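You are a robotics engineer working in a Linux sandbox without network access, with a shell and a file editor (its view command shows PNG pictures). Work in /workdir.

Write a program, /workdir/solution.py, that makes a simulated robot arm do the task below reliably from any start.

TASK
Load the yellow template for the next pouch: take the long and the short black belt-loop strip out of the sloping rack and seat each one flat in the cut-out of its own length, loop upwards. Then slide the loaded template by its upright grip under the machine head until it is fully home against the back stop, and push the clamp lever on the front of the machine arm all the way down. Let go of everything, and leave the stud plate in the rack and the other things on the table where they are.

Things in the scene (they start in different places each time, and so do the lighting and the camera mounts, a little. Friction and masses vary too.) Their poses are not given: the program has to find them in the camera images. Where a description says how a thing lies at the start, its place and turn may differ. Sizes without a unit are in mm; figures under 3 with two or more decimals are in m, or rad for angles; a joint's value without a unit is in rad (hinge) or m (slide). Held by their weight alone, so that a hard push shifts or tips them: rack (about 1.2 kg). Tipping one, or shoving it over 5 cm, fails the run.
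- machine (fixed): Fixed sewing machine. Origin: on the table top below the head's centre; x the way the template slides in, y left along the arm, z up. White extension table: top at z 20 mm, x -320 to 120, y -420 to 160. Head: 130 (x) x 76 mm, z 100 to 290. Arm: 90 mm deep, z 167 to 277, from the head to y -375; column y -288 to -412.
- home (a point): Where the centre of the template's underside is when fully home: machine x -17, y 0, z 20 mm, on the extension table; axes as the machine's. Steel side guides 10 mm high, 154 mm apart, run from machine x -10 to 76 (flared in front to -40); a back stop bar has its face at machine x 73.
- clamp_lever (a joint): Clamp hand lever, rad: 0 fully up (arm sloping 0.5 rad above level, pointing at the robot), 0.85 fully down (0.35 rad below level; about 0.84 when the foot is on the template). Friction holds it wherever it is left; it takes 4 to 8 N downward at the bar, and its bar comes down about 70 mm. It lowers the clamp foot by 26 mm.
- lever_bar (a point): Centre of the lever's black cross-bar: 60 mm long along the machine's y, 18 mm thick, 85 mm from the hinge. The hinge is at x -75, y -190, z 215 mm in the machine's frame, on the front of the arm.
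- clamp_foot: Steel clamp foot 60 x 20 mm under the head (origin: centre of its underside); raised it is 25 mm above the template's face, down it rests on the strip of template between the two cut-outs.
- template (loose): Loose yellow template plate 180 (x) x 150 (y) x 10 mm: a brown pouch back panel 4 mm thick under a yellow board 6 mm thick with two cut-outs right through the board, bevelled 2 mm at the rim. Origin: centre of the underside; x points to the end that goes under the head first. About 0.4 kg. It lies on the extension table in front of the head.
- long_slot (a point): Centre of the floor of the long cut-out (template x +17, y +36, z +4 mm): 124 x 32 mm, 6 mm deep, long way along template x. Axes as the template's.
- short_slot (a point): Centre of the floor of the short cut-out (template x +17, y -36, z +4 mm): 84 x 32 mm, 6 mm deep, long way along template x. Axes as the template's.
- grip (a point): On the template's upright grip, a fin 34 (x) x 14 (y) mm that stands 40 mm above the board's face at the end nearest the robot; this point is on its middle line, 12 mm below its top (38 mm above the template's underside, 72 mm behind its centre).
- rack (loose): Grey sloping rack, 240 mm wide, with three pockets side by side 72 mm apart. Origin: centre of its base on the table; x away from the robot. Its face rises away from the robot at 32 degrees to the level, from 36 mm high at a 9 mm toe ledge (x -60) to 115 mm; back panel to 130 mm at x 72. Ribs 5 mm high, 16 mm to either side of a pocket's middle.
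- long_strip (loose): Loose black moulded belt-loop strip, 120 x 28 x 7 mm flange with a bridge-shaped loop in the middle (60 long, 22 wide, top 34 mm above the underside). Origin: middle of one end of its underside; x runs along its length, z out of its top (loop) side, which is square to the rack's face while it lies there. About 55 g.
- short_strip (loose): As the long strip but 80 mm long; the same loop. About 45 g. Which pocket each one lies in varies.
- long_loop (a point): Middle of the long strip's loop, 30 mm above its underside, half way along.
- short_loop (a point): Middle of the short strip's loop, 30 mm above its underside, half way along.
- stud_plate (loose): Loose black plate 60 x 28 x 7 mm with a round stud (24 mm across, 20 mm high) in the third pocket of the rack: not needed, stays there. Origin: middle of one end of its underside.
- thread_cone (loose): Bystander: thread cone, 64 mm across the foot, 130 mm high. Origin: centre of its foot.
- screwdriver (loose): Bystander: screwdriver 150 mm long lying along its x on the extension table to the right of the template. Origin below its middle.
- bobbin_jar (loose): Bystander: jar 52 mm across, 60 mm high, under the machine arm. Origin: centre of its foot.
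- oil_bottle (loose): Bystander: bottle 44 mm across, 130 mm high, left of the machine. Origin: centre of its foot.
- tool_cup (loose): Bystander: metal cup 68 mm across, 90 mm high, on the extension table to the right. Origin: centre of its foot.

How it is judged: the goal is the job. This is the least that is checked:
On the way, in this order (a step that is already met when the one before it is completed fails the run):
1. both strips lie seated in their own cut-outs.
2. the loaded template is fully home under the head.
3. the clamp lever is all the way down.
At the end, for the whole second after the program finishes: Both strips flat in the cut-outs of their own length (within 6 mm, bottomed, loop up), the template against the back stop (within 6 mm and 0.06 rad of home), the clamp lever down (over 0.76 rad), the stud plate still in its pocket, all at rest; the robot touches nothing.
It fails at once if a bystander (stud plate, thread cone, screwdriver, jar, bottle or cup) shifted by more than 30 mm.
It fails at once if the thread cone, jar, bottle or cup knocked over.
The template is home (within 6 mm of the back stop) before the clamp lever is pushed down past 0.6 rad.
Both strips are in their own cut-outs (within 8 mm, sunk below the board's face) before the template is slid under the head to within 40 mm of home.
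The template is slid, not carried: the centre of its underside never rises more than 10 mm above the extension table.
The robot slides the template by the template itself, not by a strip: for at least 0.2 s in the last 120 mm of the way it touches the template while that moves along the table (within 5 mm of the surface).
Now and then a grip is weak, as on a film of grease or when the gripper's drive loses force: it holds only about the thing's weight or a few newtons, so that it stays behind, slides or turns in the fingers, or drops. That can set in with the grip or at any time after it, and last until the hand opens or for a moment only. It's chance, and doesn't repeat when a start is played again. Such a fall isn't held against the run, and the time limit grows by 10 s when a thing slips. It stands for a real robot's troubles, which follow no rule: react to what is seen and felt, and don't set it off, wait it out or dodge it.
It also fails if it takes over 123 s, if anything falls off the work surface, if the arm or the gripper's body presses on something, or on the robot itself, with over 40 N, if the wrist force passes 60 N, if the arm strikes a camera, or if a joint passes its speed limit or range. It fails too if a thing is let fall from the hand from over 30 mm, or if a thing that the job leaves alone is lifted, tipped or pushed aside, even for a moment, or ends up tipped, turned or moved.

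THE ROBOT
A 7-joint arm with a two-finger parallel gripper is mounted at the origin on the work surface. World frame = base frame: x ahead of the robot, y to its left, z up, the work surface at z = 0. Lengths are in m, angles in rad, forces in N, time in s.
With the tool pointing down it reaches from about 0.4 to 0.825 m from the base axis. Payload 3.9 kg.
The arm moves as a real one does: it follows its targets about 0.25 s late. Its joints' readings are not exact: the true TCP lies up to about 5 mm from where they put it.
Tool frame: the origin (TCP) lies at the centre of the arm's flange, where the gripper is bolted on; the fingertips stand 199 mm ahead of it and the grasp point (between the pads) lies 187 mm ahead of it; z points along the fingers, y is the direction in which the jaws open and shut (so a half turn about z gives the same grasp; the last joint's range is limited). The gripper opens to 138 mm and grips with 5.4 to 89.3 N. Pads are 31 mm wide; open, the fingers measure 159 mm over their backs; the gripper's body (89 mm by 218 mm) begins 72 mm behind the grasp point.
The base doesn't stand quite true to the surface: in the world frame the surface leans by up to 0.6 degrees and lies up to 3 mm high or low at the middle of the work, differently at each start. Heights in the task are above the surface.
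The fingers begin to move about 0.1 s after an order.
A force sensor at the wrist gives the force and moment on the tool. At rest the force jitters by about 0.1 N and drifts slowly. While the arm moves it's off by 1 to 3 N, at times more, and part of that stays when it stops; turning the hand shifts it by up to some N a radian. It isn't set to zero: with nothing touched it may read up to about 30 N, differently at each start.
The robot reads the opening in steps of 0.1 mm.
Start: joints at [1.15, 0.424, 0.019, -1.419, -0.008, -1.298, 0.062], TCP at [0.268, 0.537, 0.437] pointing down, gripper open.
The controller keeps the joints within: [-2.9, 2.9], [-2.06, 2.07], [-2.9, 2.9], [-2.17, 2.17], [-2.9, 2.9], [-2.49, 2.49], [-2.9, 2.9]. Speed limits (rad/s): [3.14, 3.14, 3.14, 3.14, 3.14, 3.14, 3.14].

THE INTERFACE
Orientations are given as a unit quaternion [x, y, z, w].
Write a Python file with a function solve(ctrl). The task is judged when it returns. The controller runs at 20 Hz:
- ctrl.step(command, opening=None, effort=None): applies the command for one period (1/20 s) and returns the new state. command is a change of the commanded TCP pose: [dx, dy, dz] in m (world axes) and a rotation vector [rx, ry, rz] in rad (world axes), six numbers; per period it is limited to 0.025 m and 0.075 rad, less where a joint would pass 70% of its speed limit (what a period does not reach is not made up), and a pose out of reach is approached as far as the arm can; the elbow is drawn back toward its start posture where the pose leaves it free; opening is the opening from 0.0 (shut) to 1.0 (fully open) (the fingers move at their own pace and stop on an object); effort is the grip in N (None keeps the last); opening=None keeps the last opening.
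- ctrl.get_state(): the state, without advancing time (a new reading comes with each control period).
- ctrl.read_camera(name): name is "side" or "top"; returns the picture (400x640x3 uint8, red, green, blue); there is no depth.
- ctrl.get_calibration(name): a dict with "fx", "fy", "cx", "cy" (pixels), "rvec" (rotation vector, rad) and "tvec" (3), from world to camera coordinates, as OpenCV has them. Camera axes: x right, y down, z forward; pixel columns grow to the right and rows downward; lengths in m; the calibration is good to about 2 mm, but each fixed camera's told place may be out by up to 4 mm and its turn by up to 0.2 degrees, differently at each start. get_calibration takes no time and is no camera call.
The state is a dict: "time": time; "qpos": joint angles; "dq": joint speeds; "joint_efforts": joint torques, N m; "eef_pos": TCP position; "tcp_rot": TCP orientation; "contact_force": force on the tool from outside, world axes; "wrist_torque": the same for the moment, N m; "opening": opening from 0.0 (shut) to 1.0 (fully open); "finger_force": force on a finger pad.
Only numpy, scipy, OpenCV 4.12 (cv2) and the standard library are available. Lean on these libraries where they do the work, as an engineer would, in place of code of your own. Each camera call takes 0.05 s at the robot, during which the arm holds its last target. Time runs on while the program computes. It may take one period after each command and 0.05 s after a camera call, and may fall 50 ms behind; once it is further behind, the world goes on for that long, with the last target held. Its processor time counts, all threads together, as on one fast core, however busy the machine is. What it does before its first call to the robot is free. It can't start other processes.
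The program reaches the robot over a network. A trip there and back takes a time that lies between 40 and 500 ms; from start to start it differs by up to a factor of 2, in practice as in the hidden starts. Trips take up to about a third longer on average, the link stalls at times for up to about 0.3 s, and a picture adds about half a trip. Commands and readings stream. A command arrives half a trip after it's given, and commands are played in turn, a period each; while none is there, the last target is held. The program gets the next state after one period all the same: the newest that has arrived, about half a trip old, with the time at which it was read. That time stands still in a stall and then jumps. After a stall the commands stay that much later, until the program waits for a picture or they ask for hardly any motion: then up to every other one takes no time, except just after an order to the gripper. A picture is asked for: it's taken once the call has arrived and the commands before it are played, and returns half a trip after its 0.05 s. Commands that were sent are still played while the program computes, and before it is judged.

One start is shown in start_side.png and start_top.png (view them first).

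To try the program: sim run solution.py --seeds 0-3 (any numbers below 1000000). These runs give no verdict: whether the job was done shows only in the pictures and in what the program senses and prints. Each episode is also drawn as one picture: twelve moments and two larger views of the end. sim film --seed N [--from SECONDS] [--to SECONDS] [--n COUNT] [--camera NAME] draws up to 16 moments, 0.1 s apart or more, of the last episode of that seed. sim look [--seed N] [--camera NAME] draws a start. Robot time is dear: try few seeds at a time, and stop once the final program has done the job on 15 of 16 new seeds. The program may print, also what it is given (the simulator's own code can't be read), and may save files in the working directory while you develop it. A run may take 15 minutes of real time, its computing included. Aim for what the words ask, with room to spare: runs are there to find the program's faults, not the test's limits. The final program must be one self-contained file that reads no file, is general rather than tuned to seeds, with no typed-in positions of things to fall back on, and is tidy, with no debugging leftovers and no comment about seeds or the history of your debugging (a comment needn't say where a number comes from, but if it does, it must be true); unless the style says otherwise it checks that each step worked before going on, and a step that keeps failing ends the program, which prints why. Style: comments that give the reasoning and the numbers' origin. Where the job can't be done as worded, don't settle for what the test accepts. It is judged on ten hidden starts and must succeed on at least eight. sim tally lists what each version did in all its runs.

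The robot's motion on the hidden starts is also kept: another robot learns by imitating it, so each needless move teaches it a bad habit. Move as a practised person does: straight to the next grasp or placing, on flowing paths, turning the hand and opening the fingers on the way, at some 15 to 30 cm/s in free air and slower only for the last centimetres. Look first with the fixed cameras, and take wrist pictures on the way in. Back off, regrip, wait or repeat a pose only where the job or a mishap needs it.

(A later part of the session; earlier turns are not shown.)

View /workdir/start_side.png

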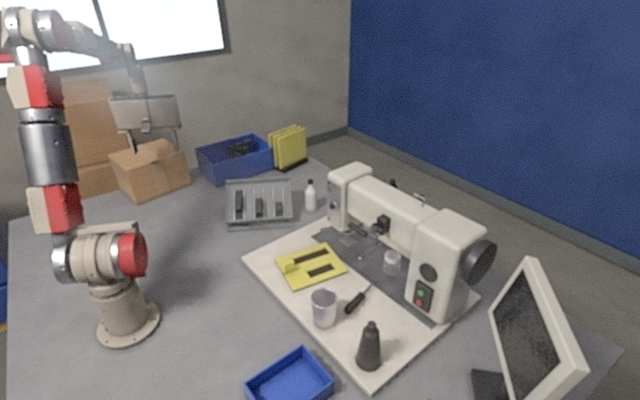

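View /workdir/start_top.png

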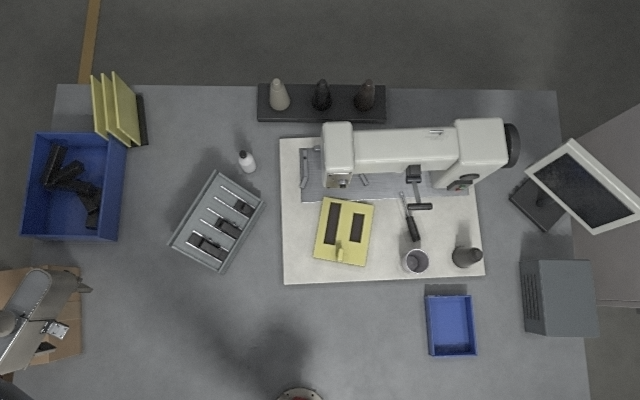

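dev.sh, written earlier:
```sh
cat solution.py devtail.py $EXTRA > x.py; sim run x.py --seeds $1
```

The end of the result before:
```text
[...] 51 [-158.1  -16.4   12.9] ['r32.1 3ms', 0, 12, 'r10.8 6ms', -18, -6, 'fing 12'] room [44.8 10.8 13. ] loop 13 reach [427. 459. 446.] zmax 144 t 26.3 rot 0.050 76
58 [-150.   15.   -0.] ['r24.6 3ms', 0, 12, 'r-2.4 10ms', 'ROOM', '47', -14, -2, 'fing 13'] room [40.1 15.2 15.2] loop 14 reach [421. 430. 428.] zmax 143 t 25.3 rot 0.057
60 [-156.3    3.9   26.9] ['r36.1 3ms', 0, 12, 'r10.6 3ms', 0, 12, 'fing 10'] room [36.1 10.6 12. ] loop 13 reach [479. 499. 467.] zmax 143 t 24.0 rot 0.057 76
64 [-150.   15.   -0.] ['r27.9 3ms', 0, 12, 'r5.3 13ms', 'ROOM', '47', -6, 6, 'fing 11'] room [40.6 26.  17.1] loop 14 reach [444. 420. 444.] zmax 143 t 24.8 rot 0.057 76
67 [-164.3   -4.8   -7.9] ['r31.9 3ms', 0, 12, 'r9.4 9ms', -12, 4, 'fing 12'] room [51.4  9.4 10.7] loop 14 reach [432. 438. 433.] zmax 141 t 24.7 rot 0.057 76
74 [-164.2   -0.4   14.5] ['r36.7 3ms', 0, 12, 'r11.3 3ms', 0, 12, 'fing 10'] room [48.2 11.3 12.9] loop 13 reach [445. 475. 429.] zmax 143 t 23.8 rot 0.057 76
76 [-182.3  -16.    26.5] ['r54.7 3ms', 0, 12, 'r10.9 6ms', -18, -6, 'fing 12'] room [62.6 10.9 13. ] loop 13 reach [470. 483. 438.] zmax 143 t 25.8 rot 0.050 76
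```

```bash
cd /workdir && cat solution.py
```

```bash
cd /workdir && cat dev.sh devtail.py ends.py; wc -l solution.py; sim tally | tail -20
```

```text
"""Load two belt-loop strips into a sewing template, slide it home and clamp it.

Everything is located in the top camera's picture by fitting the shapes that the task
gives. Camera and arm each have errors of several mm, more than the cut-outs forgive
(2 mm play + 2 mm bevel), so the hand is looked at on the way in: its top plate
above the rack, and the nose of the held strip beside the template. Heights are found
by touch. Each step is checked by touch or in a picture; after a slip or a miss the
program looks where things now lie and goes on from there.

Frames are 4x4 matrices in m. Shapes and offsets are written in mm, as in the task.
The hand frame has its origin at the grasp point, z up the tool and y across the jaws.
"Lean" tips a frame's z back toward its -x, so that its +x end (the nose) rises.
"""
import itertools
from collections import Counter, deque, namedtuple

import cv2
import numpy as np
from scipy.ndimage import gaussian_filter1d, map_coordinates
from scipy.optimize import least_squares
from scipy.spatial.transform import Rotation

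cv2.setNumThreads(1)    # processor time counts over all threads

MM = 1e-3
DEG = np.pi / 180
UP = np.array([0.0, 0.0, 1.0])
PERIOD = 0.05
ATTEMPTS = 4            # at any one step, before the program gives up


class Failure(Exception):
    """The job cannot go on; the message says why."""


# ------------------------------------------------------------------------ frames

def pose(xyz=(0, 0, 0), yaw=0.0, pitch=0.0, roll=0.0):
    frame = np.eye(4)
    frame[:3, :3] = Rotation.from_euler("ZYX", [yaw, pitch, roll]).as_matrix()
    frame[:3, 3] = xyz
    return frame


def at(x=0.0, y=0.0, z=0.0, yaw=0.0, lean=0.0):
    """A frame given in mm."""
    return pose(np.array([x, y, z]) * MM, yaw, -lean)


def apply(frame, points):
    return np.asarray(points) @ frame[:3, :3].T + frame[:3, 3]


def shifted(frame, offset):
    """The frame moved by a world vector."""
    return pose(offset) @ frame


def raised(frame, mm):
    return shifted(frame, mm * MM * UP)


def yaw_of(frame):
    return np.arctan2(frame[1, 0], frame[0, 0])


def lean_of(frame):
    return np.arcsin(frame[2, 0])


def relative(base, frame):
    """x, y (mm) and yaw of a frame as seen from base."""
    local = np.linalg.inv(base) @ frame
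    return local[0, 3] / MM, local[1, 3] / MM, yaw_of(local)


def grid(xs, ys, z):
    return np.array([(x, y, z) for x in xs for y in ys], float) * MM


# ------------------------------------------------------------- sizes from the task

Strip = namedtuple("Strip", "name length slot_y")   # a strip's frame: middle of its underside
LONG, SHORT = Strip("long strip", 120, 36), Strip("short strip", 80, -36)
STUD_LENGTH = 60
LOOP_WIDTH, FIN_WIDTH, FULLY_OPEN = 22, 14, 138
RACK_SLOPE = 32 * DEG
RACK_FACE = at(-60, 0, 36, lean=RACK_SLOPE)         # origin at the toe ledge, x up the slope
POCKETS = (-72, 0, 72)
RIBS = [y + side for y in POCKETS for side in (-18, 18)]    # middle lines; the flanks are at 16
HOME = at(-17, 0, 20)


def slot_of(strip):
    return at(17, strip.slot_y, 4)


def lever_bar(angle):
    """Centre of the lever's bar in the machine's frame, mm."""
    return np.array([-75 - 85 * np.cos(0.5 - angle), -190, 215 + 85 * np.sin(0.5 - angle)])


# ------------------------------------------------------------ tools for pictures

class View:
    """A picture with its calibration and the channels that the models are fitted to."""

    def __init__(self, picture, calibration):
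        self.rotation = Rotation.from_rotvec(calibration["rvec"]).as_matrix()
        self.translation = np.asarray(calibration["tvec"], float)
        self.focal = np.array([calibration["fx"], calibration["fy"]])
        self.centre = np.array([calibration["cx"], calibration["cy"]])
        self.eye = -self.rotation.T @ self.translation
        rgb = picture.astype(np.float32)
        grey = cv2.cvtColor(rgb, cv2.COLOR_RGB2GRAY) + 10   # the 10 tames the noise in the black
        level = cv2.GaussianBlur(grey, (0, 0), 1.0)
        self.grey = grey
        self.light = np.log(grey)       # steps in it do not depend on how bright the lamps are
        self.yellow = rgb[..., :2].min(axis=2) - rgb[..., 2]
        self.yellowish = np.clip(self.yellow / level / 0.3, 0, 1)   # 1 on the board, also in shadow
        self.bluish = (rgb[..., 2] - rgb[..., 0]) / level

    def project(self, points):
        seen = points @ self.rotation.T + self.translation
        return seen[..., :2] / seen[..., 2:] * self.focal + self.centre

    def on_plane(self, pixel, origin, normal):
        """The point of a plane that is seen at this pixel."""
        ray = np.append((pixel - self.centre) / self.focal, 1.0) @ self.rotation
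        return self.eye + ray * ((origin - self.eye) @ normal) / (ray @ normal)

    def on_level(self, pixel, z):
        return self.on_plane(pixel, z * UP, UP)

    def read(self, image, frame, points):
        return sample(image, self.project(apply(frame, points)))


def sample(image, pixels):
    return map_coordinates(image, [pixels[..., 1], pixels[..., 0]], order=1, mode="nearest")


def search(view, guesses, radius, *cues):
    """Coarse search: slide each guessed frame up to radius pixels; return the best and its score.

    A cue is (image, model points where it should be high, model points where it should be low).
    """
    best, best_score = None, -np.inf
    for guess in guesses:
        scores = 0
        for image, high, low in cues:
            world = apply(guess, np.vstack([high, low]))
            pixels = np.rint(view.project(world)).astype(int)
            corner = pixels.min(axis=0)
            size = pixels.max(axis=0) - corner + 1
            kernel = np.zeros(size[::-1], np.float32)
            np.add.at(kernel, tuple((pixels - corner).T[::-1]),
                      np.r_[np.full(len(high), 1 / len(high)), np.full(len(low), -1 / len(low))])
            window = cv2.getRectSubPix(image, (size + 2 * radius).tolist(), (corner + (size - 1) / 2).tolist())
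            scores = scores + cv2.matchTemplate(window, kernel, cv2.TM_CCORR)
        _, score, _, peak = cv2.minMaxLoc(scores)
        if score > best_score:
            middle = world.mean(axis=0)
            moved = view.on_level(view.project(middle) + peak - radius, middle[2])
            best, best_score = shifted(guess, moved - middle), score
    return best, best_score


# Points on edges, with their directions. Seen from above, the image is higher on an edge's left.
Edges = namedtuple("Edges", "points along")


def edges(segments, spacing):
    points, along = [], []
    for a, b in np.array(segments, float):
        length = np.linalg.norm(b - a)
        count = max(1, round(length / spacing))
        points += [a + (b - a) * (i + 0.5) / count for i in range(count)]
        along += [(b - a) / length] * count
    return Edges(np.array(points) * MM, np.array(along))


def rectangle(x, y, length, width, z, hole=False):
    """Right, front, left and rear side, less 4 mm at the corners, which blur rounds off."""
    a, b, cut = length / 2, width / 2, 4
    sides = [((x - a + cut, y - b, z), (x + a - cut, y - b, z)),
             ((x + a, y - b + cut, z), (x + a, y + b - cut, z)),
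             ((x + a - cut, y + b, z), (x - a + cut, y + b, z)),
             ((x - a, y + b - cut, z), (x - a, y - b + cut, z))]
    return [side[::-1] for side in sides] if hole else sides


def flanks(model, gap):
    """Points gap mm to the high side and to the low side of the edges."""
    across = np.cross(UP, model.along) * gap * MM
    return model.points + across, model.points - across


def find_edges(view, image, frame, model, reach, min_step):
    """Steepest rise within reach pixels across each model point: (pixels, normals, found)."""
    pixels = view.project(apply(frame, model.points))
    tangent = view.project(apply(frame, model.points + model.along * MM)) - pixels
    tangent /= np.linalg.norm(tangent, axis=1, keepdims=True)
    normal = tangent[:, ::-1] * [1, -1]
    steps = np.arange(-reach - 1, reach + 1.01, 0.25)
    lines = pixels[:, None] + steps[:, None] * normal[:, None]
    profile = np.mean([sample(image, lines + k * tangent[:, None]) for k in (-1, 0, 1)], axis=0)
    slope = 4 * gaussian_filter1d(profile, 2.5, axis=1, order=1, mode="nearest")    # per pixel
    peak = slope[:, 3:-3].argmax(axis=1) + 3
    before, top, after = (slope[np.arange(len(peak)), peak + k] for k in (-1, 0, 1))
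    found = (top > min_step) & (top >= before) & (top >= after)
    offset = steps[peak] + 0.125 * (before - after) / np.minimum(before - 2 * top + after, -1e-6)
    return pixels + offset[:, None] * normal, normal, found


def fit_edges(view, image, frame, model, min_step, reaches=(3, 2, 1.5), turn=True):
    """Sub-pixel fit in the frame's own plane; returns it and the share of points that agree."""
    for reach in reaches:
        hits, normal, found = find_edges(view, image, frame, model, reach, min_step)
        if found.sum() < 6:
            return frame, 0.0

        def moved(x):
            return frame @ at(x[0], x[1], yaw=x[2] / 100 if turn else 0)

        def misfit(x):
            return ((view.project(apply(moved(x), model.points)) - hits) * normal).sum(axis=1)[found]

        fit = least_squares(misfit, np.zeros(2 + turn), loss="cauchy", f_scale=reach / 4)
        frame = moved(fit.x)
    return frame, np.sum(np.abs(fit.fun) < 0.8) / len(found)


# -------------------------------------------------------------- finding the things

BOARD_SIDES = rectangle(0, 0, 180, 150, 9)
TEMPLATE_EDGES = edges(BOARD_SIDES + [side for strip in (LONG, SHORT) for side in
                                      rectangle(17, strip.slot_y, strip.length + 4, 32, 7, hole=True)], 6)
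# The parts of the extension table's rim that the machine does not hide.
TABLE_EDGES = edges([((-320, 155, 20), (-320, -415, 20)), ((115, 160, 20), (-315, 160, 20)),
                     ((-315, -420, 20), (-130, -420, 20)), ((120, 70, 20), (120, 155, 20))], 10)


def find_template(view):
    """Try the board's pattern on every large yellow patch (spare boards stand about, too)."""
    count, _, stats, centres = cv2.connectedComponentsWithStats((view.yellowish > 0.6).astype(np.uint8))
    guesses = [pose(view.on_level(centres[i], 20 * MM), yaw)
               for i in range(1, count) if stats[i, cv2.CC_STAT_AREA] > 1200
               for yaw in np.arange(-1, 1.01, 0.06)]
    if not guesses:
        raise Failure("nothing yellow is in view")
    template, _ = search(view, guesses, 20, (view.yellowish, *flanks(TEMPLATE_EDGES, 6)))
    template, agreement = fit_edges(view, view.yellow, template, TEMPLATE_EDGES, 3)
    if agreement < 0.5:
        raise Failure("the template was not found")
    return template


def track_template(view, expected, radius=5, turn=0.08):
    """The template near where it is expected, by its outline, of which the hand or head hides part."""
    outline = edges(BOARD_SIDES, 6)
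    guesses = [expected @ at(yaw=yaw) for yaw in np.arange(-turn, turn + 0.01, 0.02)]
    template, _ = search(view, guesses, radius, (view.yellowish, *flanks(outline, 6)))
    template, agreement = fit_edges(view, view.yellow, template, outline, 3, (2, 1.5))
    if agreement < 0.3:
        return None
    return fit_edges(view, view.yellow, template, TEMPLATE_EDGES, 3, (1.5,))[0]    # the cut-outs steady the fit


def find_machine(view, template):
    """The white extension table, searched for around the template that lies on it."""
    guesses = [template @ at(z=-20, yaw=turn) @ at(170) for turn in np.arange(-0.45, 0.46, 0.02)]
    machine, _ = search(view, guesses, 25, (cv2.GaussianBlur(view.light, (0, 0), 1.0), *flanks(TABLE_EDGES, 5)))
    machine, agreement = fit_edges(view, view.light, machine, TABLE_EDGES, 0.02, (4, 2, 1.5))
    if agreement < 0.45:
        raise Failure("the machine was not found")
    return machine


def search_rack(view, machine):
    """Six bright ribs with dark parts between them.

    The ribs alone repeat every 36 mm, and under glare the parts alone are not dark,
    so both cues are added.
    """
    ridges = cv2.morphologyEx(view.light, cv2.MORPH_TOPHAT, np.ones((5, 5), np.uint8))
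    ridges = cv2.GaussianBlur(np.minimum(ridges, 0.25), (0, 0), 0.8)
    blobs = cv2.morphologyEx(cv2.medianBlur(view.light, 3), cv2.MORPH_BLACKHAT, np.ones((15, 15), np.uint8))
    blobs = 0.4 * np.minimum(blobs, 0.6)

    def on_face(*parts):
        return apply(RACK_FACE, np.vstack(parts))

    whole, filled, upper = range(5, 121, 5), range(5, STUD_LENGTH, 5), range(90, 121, 5)
    across = [y + k for y in POCKETS for k in (-9, 0, 9)]
    cues = ((ridges, on_face(grid(whole, RIBS, 4)),
             on_face(grid(whole, (-105, -36, 36, 105), 0), grid(upper, POCKETS, 0), grid((129, 132, 135), RIBS, 0))),
            (blobs, on_face(grid(filled, across, 7)),
             on_face(grid(filled, (-105, -40, -32, 32, 40, 105), 0), grid((-6, -3, 128, 133), across, 5))))
    guesses = []
    for bearing in np.arange(-1.2, 1.21, 0.24):     # along the middle of the arm's reach
        place = pose(yaw=bearing) @ at(610)
        if not -420 < relative(machine, place)[1] < 200:
            guesses += [place @ at(yaw=turn) for turn in np.arange(-1.0, 1.01, 0.07)]
    rack, _ = search(view, guesses, 55, *cues)
    return search(view, [rack @ at(yaw=turn) for turn in np.arange(-0.15, 0.16, 0.015)], 16, *cues)[0]


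def find_rack(view, machine):
    """The rack's frame and, for each part's length, the y of its pocket."""
    rack = search_rack(view, machine)
    heights = np.arange(40, 140)

    def end_evidence(y):
        """A part ends at a step from dark to light beyond which the pocket is blank."""
        lines = grid(heights, (y - 7, y, y + 7), 7)
        light = view.read(view.light, rack @ RACK_FACE, lines).reshape(-1, 3).mean(axis=1)
        step = np.zeros(len(heights))
        step[4:-6] = np.minimum(light[7:-3], light[10:]) - np.minimum(light[:-10], light[3:-7])
        step = np.tanh(step / 0.3)      # under glare the loop's edges would outvote the faint ends
        return step - [np.abs(step[i + 10:]).max(initial=0) for i in range(len(heights))]

    evidence = np.array([end_evidence(y) for y in POCKETS])
    orders = list(itertools.permutations((LONG.length, SHORT.length, STUD_LENGTH)))
    slides = np.arange(-10, 13)
    scores = np.array([[evidence[range(3), np.add(order, slide - heights[0])].sum() for slide in slides]
                       for order in orders])
    best, slide = np.unravel_index(scores.argmax(), scores.shape)
    if scores.max() < np.sort(scores.max(axis=1))[-2] + 0.3:
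        raise Failure("the parts in the rack cannot be told apart")
    pockets = dict(zip(orders[best], POCKETS))

    # The ribs give the sideways place and the turn, the parts' upper ends the place up the slope.
    ribs = edges([side for y in RIBS for side in rectangle(64, y, 118, 6, 4)[::2]], 8)
    ends = edges([((length, y + 11, 7), (length, y - 11, 7)) for length, y in pockets.items()], 2)
< truncated lines 336-883 >
... has stopped swaying; True if they stop at this width (mm)."""
        arm = self.arm
        arm.settle()
        arm.fingers(0, effort)
        for _ in range(30):
            arm.wait(PERIOD)
            if arm.width < width + 1.5:
                break
        return abs(arm.width - width) < 1.5

    def release(self, back):
        """Open, and note the leg that will take the fingers back mm along the tool."""
        if self.arm.width > FIN_WIDTH - 4:      # empty fingers stay shut: they may be between the loops
            self.arm.fingers(OPEN)
            self.arm.wait(PERIOD)               # enough: the fingers answer sooner than the arm does
        self.leave = [(self.arm.target @ at(z=back), BRISK)]

    # ---- steps; each returns whether it worked

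    def pick(self, strip, grasp):
        arm, lying = self.arm, self.to_load[strip]
        there, in_rack = lying @ grasp, lying is self.pockets[strip]
        arm.fingers(OPEN if in_rack else OPEN + 18)     # a stray strip is located less exactly
        if self.rack_bias is None:
            # The first time, the hand is looked at with its fingertips just above the loop.
            arm.move(self.way_to([(raised(there, 85), FAST), (raised(there, 35), GENTLE)]))
            error = plate_error(arm.look(), arm.hand)
            if error is not None:       # otherwise the fingers' play has to take up the error
                arm.bias = arm.bias + error
            self.rack_bias = arm.bias
            arm.move([(there, CAREFUL)])
        else:
            self.use_bias(self.bias_near(lying))
            arm.move(self.way_to([(raised(there, 55), FAST), (there, GENTLE)]))
        # With the hand at the rack, the camera sees whether the other strip went in.
        if in_rack and len(self.to_load) == 1 and (not self.loaded_well() or self.cramped(strip, grasp)):
            return False
        return self.grip(LOOP_WIDTH, LIGHT_GRIP)

    def sight(self, strip, grasp):
        """Carry the strip to the viewpoint and correct the arm by where its nose is seen."""
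        arm = self.arm
        if not arm.move(self.way_to([(self.viewpoint(strip, grasp), FAST)], (strip, grasp)), self.dropped):
            return False
        view = arm.look()
        if self.dropped():
            return False
        error = nose_error(view, arm.hand @ np.linalg.inv(grasp), strip)
        if error is None:
            error = plate_error(view, arm.hand)     # less exact; the next picture checks the result
        if error is not None:
            arm.bias = arm.bias + error
        if self.to_load[strip] is self.pockets[strip]:
            self.template_biases.append(arm.bias)
        else:   # a stray strip may be held off centre, and taking it off the rim may have dragged the template
            self.find_template_again(view)
        return True

    def load(self, strip):
        arm, lying = self.arm, self.to_load[strip]
        grasp = self.grasp_for(strip)
        if not self.pick(strip, grasp):
            return False
        # The shoulder breaks away later than the wrist, so a rising hand first swings some 5 mm toward
        # the robot. Starting gently and 7 mm uphill keeps the heel from dragging the rack by its ledge.
        clear = shifted(lying @ grasp, lying[:3, 0] * (1, 1, 0) * 16 * MM * np.sin(lean_of(lying)))
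        self.leave = [(raised(clear, 15), SLOW), (raised(clear, 50), BRISK)]
        self.use_bias(self.bias_near(self.template))
        if not self.sight(strip, grasp):
            return False
        # Swivelling the strip in the pads takes about 5 N and the pads slip at about 15; 9 N is the floor.
        legs, _ = self.entry(strip, grasp)
        felt = arm.feel(path(arm.target, legs), -UP, speed=0.010, distance=45, force=9, stop=self.dropped)
        self.release(28)
        if strip is SHORT:      # out from under the lever before the hand rises or leans any further
            self.leave.append((self.leave[0][0] @ at(-12, 36), BRISK))
        if felt:
            del self.to_load[strip]
        return felt

    def reach_fin(self):
        """Put the open fingers around the template's fin."""
        # Under the head the hand must lean 24 degrees to clear the knob. Near the robot the
        # elbow does not allow that, so the pads swivel on the fin during the push.
        fin = self.template @ FIN
        fin = fin @ at(lean=most_lean(fin, (14 if relative(self.machine, self.template)[0] < -120 else 24) * DEG))
        self.use_bias(self.bias_near(self.template))
        self.arm.fingers(OPEN)
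        self.arm.move(self.way_to([(fin @ at(z=36), BRISK), (fin, CAREFUL)]))

    def line_up(self, y, stop=lambda: False):
        """Slide the held template square to the machine, its front 20 mm short of the guides' flare."""
        self.template = self.machine @ at(-150, y, 20)
        fin = self.template @ FIN
        return self.arm.move([(fin @ at(lean=most_lean(fin, lean_of(self.arm.target))), 0.09)], stop)

    def make_room(self):
        """Slide the template out from under the lever. The picture at the next pick checks where it is."""
        self.reach_fin()
        held = self.grip(FIN_WIDTH, FIRM_GRIP)
        if held:
            self.line_up(15)
            self.arm.settle()
        self.release(45)
        return held

    def slide(self):
        """Take the template by its fin, push it home and go on to the lever."""
        arm = self.arm
        self.reach_fin()
        if not (self.sliding or self.loaded_well()) or not self.grip(FIN_WIDTH, FIRM_GRIP):
            return False
        self.sliding = True
        if self.push_home():
            # The target is by now about 12 mm past the stop; let go like that, the hand would lunge.
            arm.move([(shifted(arm.target, -7 * MM * self.machine[:3, 0]), BRISK)])
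        self.release(50)

        # With the hand above the lever, the camera sees how far the template has really gone.
        rows = path(arm.target, self.leave + [(self.beside_lever(), FAST), (self.on_lever(0, 20), FAST)])
        arm.follow(rows[:len(rows) // 2])
        arm.fingers(0, FIRM_GRIP)
        arm.follow(rows[len(rows) // 2:])
        self.leave = [(self.beside_lever(), FAST)]
        view = arm.picture()
        at_home = track_template(view, self.machine @ HOME)
        if at_home is not None:
            x, y, yaw = relative(self.machine @ HOME, at_home)
            if abs(x) < 3.5 and abs(y) < 4.5 and abs(yaw) < 0.04:   # the task allows 6 mm and 0.06
                return True
        self.find_template_again(view)
        return False

    def push_home(self):
        """Square the held template up in front of the guides, then push until the stop is felt."""
        arm = self.arm
        zero = arm.mean_force()
        home = self.machine @ HOME @ at(-3) @ FIN

        def amiss():
            """Jammed, or the fin has left the pads or is slipping through them."""
            jammed = np.linalg.norm((arm.state["contact_force"] - zero)[:2]) > 22   # sliding takes under 10 N
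            return jammed or abs(arm.width - FIN_WIDTH) > 4 or relative(home, arm.hand)[0] > 11

        # A corner catches on the flare unless the template is in line by then, and the arm trails
        # sideways when it moves. So the lining up is finished before the push begins.
        _, y, yaw = relative(self.machine, self.template)
        if (abs(y) > 3 or abs(yaw) > 0.03) and not self.line_up(0, amiss):
            return False
        rows = path(arm.target, [(home @ at(lean=most_lean(home, 24 * DEG)), 0.15)])
        if not arm.follow(rows[:len(rows) // 4], amiss):
            return False
        arm.fingers(0, LIGHT_GRIP)      # the turn is over, and the swivel begins
        return arm.feel(rows[len(rows) // 4:], self.machine[:3, 0], speed=0.014, distance=24, force=5, stop=amiss)

    def push_lever(self):
        """Down until 7 N more than the lever's own friction is felt, which must be at its stop's height."""
        arm = self.arm
        felt = arm.feel(path(arm.target, [(self.on_lever(0.84, 4), CAREFUL)]), -UP, speed=0.008, distance=20, force=7)
        short_by = (arm.hand - self.on_lever(0.84, 0))[2, 3] / MM
        done = felt and abs(short_by) < 8   # the arm's 5 mm and the surface's 3 mm
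        arm.move([(raised(arm.target, 45) if done else self.on_lever(0, 20), BRISK)])
        return done

    # ---- mishaps

    def turning_spot(self, strip):
        """Hand pose for setting down a strip that has been turned: the roomiest one left of the template."""
        fingers = (strip._replace(length=165), at(yaw=np.pi / 2))   # the open fingers, as a bar
        room, spot = 2, None
        for x, y in itertools.product(range(-300, -139, 32), (95, 125, 205, 235, 265)):
            ground = self.machine @ at(x, y, 20 if y < 160 else 0)
            on_template = np.all(np.abs(relative(self.template, ground)[:2]) < (130, 115))
            if on_template or not within_reach(raised(ground, GRASP_HEIGHT)):
                continue
            for heading in np.arctan2(ground[1, 3], ground[0, 3]) + np.array([-1.7, -1.2, -0.7, 0.7, 1.2, 1.7]):
                hand = pose(ground[:3, 3], heading) @ at(z=28, lean=-TURN_OVER)
                here = clearance(rows_of([hand]), self.obstacles, fingers)
                if here > room and within_reach(hand):
                    room, spot = here, hand
        if spot is None:
            raise Failure(f"there is no room to stand the {strip.name} up")
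        return spot

    def stand_up(self, strip):
        """Pinch a strip that lies on its side by its ends, tip it toward its flange and set it down."""
        arm, spot = self.arm, self.turning_spot(strip)
        lowest = self.to_load[strip] @ at(0, 8, 6, yaw=-np.pi / 2)
        self.use_bias(self.bias_near(lowest))
        above = [raised(lowest, height) for height in (14, 60, 110)]
        if not within_reach(above[-1]) or clearance(rows_of(above), self.tall_things) < 8:
            raise Failure(f"the {strip.name} lies on its side where the hand cannot turn it")
        arm.fingers(FULLY_OPEN)
        # By touch: one finger may come down on the white table's edge, and the pinch still holds there.
        legs = self.way_to([(above[-1], FAST), (raised(lowest, 36), CAREFUL)])
        if arm.feel(path(arm.target, legs), -UP, speed=0.006, distance=24, force=3):
            arm.move([(raised(arm.target, (arm.hand - arm.target)[2, 3] / MM + 2), CAREFUL)])
        if self.grip(strip.length, FIRM_GRIP):
            upright = raised(pose(spot[:3, 3], yaw_of(spot)), 130)
            arm.move([(raised(arm.target, 140), FAST), (upright, BRISK), (raised(spot, 110), BRISK),
                      (raised(spot, 20), BRISK)])
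            arm.settle()
            arm.feel(path(arm.target, [(raised(spot, 4), CAREFUL)]), -UP, speed=0.008, distance=20, force=3)
        arm.fingers(FULLY_OPEN)
        arm.wait(0.5)
        lifted = raised(arm.target, 140)
        self.leave = [(lifted, BRISK), (pose(lifted[:3, 3], yaw_of(lifted)), BRISK)]

    def stayed_behind(self, strip):
        """The commonest slip: the hand came away empty and the strip is still in its pocket."""
        if not self.dropped() or self.to_load[strip] is not self.pockets[strip]:
            return False
        return unchanged(self.arm.picture(), self.first_view, self.pockets[strip], strip)

    def survey(self, toppled=None):
        """After a mishap: let go, clear the camera's view and find the template and the strips."""
        arm = self.arm
        if not self.leave:
            self.release(45)
        self.leave.append((raised(self.leave[-1][0], 30), BRISK))
        arm.move(self.way_to([(START, FAST)]))
        view = arm.look()
        self.find_template_again(view)
        surfaces = [(self.rack @ RACK_FACE @ at(z=3), (0, 150), (-120, 120)),
                    (self.template @ at(z=8), (-90, 90), (-75, 75)),
                    (self.machine @ at(z=20), (-320, 0), (-150, 160)),
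                    (self.machine, (-400, 100), (160, 600))]
        seated = [strip for strip in (LONG, SHORT) if self.seated(view, strip)]
        taken = [self.template @ slot_of(strip) for strip in seated]
        self.to_load, self.on_side = {}, set()
        for strip in {LONG, SHORT}.difference(seated):
            if self.in_slot(view, strip) and strip is not toppled:
                # On the rim. A side that is out of the measurement's range counts as 8 mm.
                sides = np.nan_to_num(overhangs(view, self.template, strip), nan=8)
                right, front, left, rear = np.maximum(sides, 0)
                lying = self.template @ slot_of(strip) @ at(front - rear, left - right, 3)
            elif unchanged(view, self.first_view, self.pockets[strip], strip):
                lying = self.pockets[strip]
            else:
                lying, on_side = find_fallen(view, self.first_view, surfaces, taken, strip, strip is toppled)
                if lying is None:
                    raise Failure(f"the {strip.name} was not found")
                if on_side:
                    self.on_side.add(strip)
            self.to_load[strip] = lying
        self.obstacles = self.tall_things
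        if self.on_side:    # turning a strip brings the hand's body low
            self.obstacles = np.vstack([self.obstacles, clutter_spheres(self.machine, self.rack, self.template)])

    # ---- the order of the steps

    def run(self):
        tries = Counter()

        def count(step):
            tries[step] += 1
            if tries[step] > ATTEMPTS:
                raise Failure(f"{step} failed {ATTEMPTS} times")

        while True:
            if self.on_side:
                strip = self.on_side.pop()
                count(f"standing the {strip.name} up")
                self.stand_up(strip)
                self.survey()
            elif self.to_load.keys() == {SHORT} and self.cramped(SHORT, self.grasp_for(SHORT)):
                count("moving the template clear of the lever")
                if not self.make_room() or self.to_load[SHORT] is not self.pockets[SHORT]:
                    self.survey()
            elif self.to_load:
                strip = max(self.to_load, key=lambda strip: strip.length)
                count(f"loading the {strip.name}")
                if not self.load(strip) and not self.stayed_behind(strip):
                    too_wide = LOOP_WIDTH + 3 < self.arm.width < OPEN - 5   # that is not the loop
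                    self.survey(toppled=strip if too_wide else None)
            else:
                count("sliding the template home")
                if self.slide():
                    break
                if not self.sliding:
                    self.survey()
        while True:
            count("pushing the lever down")
            if self.push_lever():
                return


def solve(ctrl):
    try:
        Job(ctrl).run()
    except Failure as failure:
        print(f"Stopped: {failure}.")
```

```text
cat solution.py devtail.py $EXTRA > x.py; sim run x.py --seeds $1


import pickle as _pk
np.set_printoptions(precision=2, suppress=True)
class _Proxy:
    def __init__(s,c): s.c=c; s.log=[]; s.pics=[]; s.job=None
    def step(s,cmd,opening=None,effort=None):
        st=s.c.step(cmd,opening,effort); s.log.append((coordinates(s.job.arm.command),st,s.job.arm.bias.copy())); return st
    def get_state(s): return s.c.get_state()
    def get_calibration(s,n): return s.c.get_calibration(n)
    def read_camera(s,n):
        im=s.c.read_camera(n); s.pics.append((im,s.c.get_calibration(n),s.c.get_state(),getattr(s.job,'template',None))); return im
_solve=solve
_init=Job.__init__
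def _i(self,ctrl): ctrl.job=self; _init(self,ctrl)
Job.__init__=_i
def solve(ctrl):
    p=_Proxy(ctrl)
    try: _solve(p)
    finally:
        j=p.job; k=round(p.pics[0][1]['tvec'][0]*1e5)%100000
        print('id',k,'t',round(ctrl.get_state()['time'],1))
        p.read_camera('top')
        _pk.dump(dict(log=p.log,pics=p.pics,M=getattr(j,'machine',None),K=getattr(j,'rack',None),pockets={s.length:v for s,v in getattr(j,'pockets',{}).items()}),open('/workdir/data/r_%d.pkl'%k,'wb'))
def _wrap(name):
    f=getattr(Job,name)
    def g(self,*a,**k):
        r=f(self,*a,**k); extra=''
        if name=='survey': extra=[(s.name,np.array(relative(self.machine,F)),s in self.on_side) for s,F in self.to_load.items()]
        print('%.1f'%self.arm.state['time'],name,r,'w %.1f'%self.arm.width,extra); return r
    setattr(Job,name,g)
for _n_ in 'pick load survey stand_up stayed_behind loaded_well push_home slide push_lever'.split(): _wrap(_n_)
import cv2,sys,re,numpy as np
rows=[]
for f in re.findall(r'picture: (\S+)',open(sys.argv[1]).read()):
    a=cv2.imread(f); top=a[675:,:600]; side=a[675:,600:]
    s=cv2.resize(side[130:330,150:450],(750,500),interpolation=cv2.INTER_CUBIC); t=cv2.resize(top[110:310,90:390],(750,500),interpolation=cv2.INTER_CUBIC)
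    o=np.hstack([t,s]); cv2.putText(o,f[-7:-4],(5,25),0,.9,(0,0,255),2); rows.append(o)
cv2.imwrite('t.png',np.vstack(rows))
1174 solution.py
versions 1-5: 16 runs
version 6, x.py: 4 runs, on seeds 104-107; peak wrist force 10 N, highest fall 60 mm, largest shift of a thing to be left alone 4 mm
version 7, x.py: 2 runs, on seeds 104-105; peak wrist force 53 N, highest fall 42 mm, largest shift of a thing to be left alone 34 mm
version 8, x.py: 3 runs, on seeds 110-112; peak wrist force 30 N, highest fall 1 mm, largest shift of a thing to be left alone 9 mm
version 9, x.py: 3 runs, on seeds 100,110,113; peak wrist force 28 N, highest fall 1 mm, largest shift of a thing to be left alone 2 mm
version 10, x.py: 3 runs, on seeds 31,61,100; peak wrist force 26 N, highest fall 1 mm, largest shift of a thing to be left alone 1 mm
version 11, x.py: 2 runs, on seeds 104-105; peak wrist force 42 N, highest fall 0 mm, largest shift of a thing to be left alone 1 mm
version 12, x.py: 1 runs, on seeds 106; peak wrist force 19 N, highest fall 1 mm, largest shift of a thing to be left alone 1 mm
version 13, x.py: 2 runs, on seeds 104-105; peak wrist force 35 N, highest fall 1 mm, largest shift of a thing to be left alone 1 mm
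version 14, x.py: 3 runs, on seeds 106-108; peak wrist force 25 N, highest fall 29 mm, largest shift of a thing to be left alone 1 mm
version 15, solution.py: 4 runs, on seeds 200-203; peak wrist force 26 N, highest fall 1 mm, largest shift of a thing to be left alone 4 mm
version 16, x.py: 1 runs, on seeds 200; peak wrist force 25 N, highest fall 0 mm, largest shift of a thing to be left alone 2 mm
version 17, x.py: 3 runs, on seeds 38,58,108; peak wrist force 59 N, highest fall 4 mm, largest shift of a thing to be left alone 0 mm
The program as it stands hasn't run.
```

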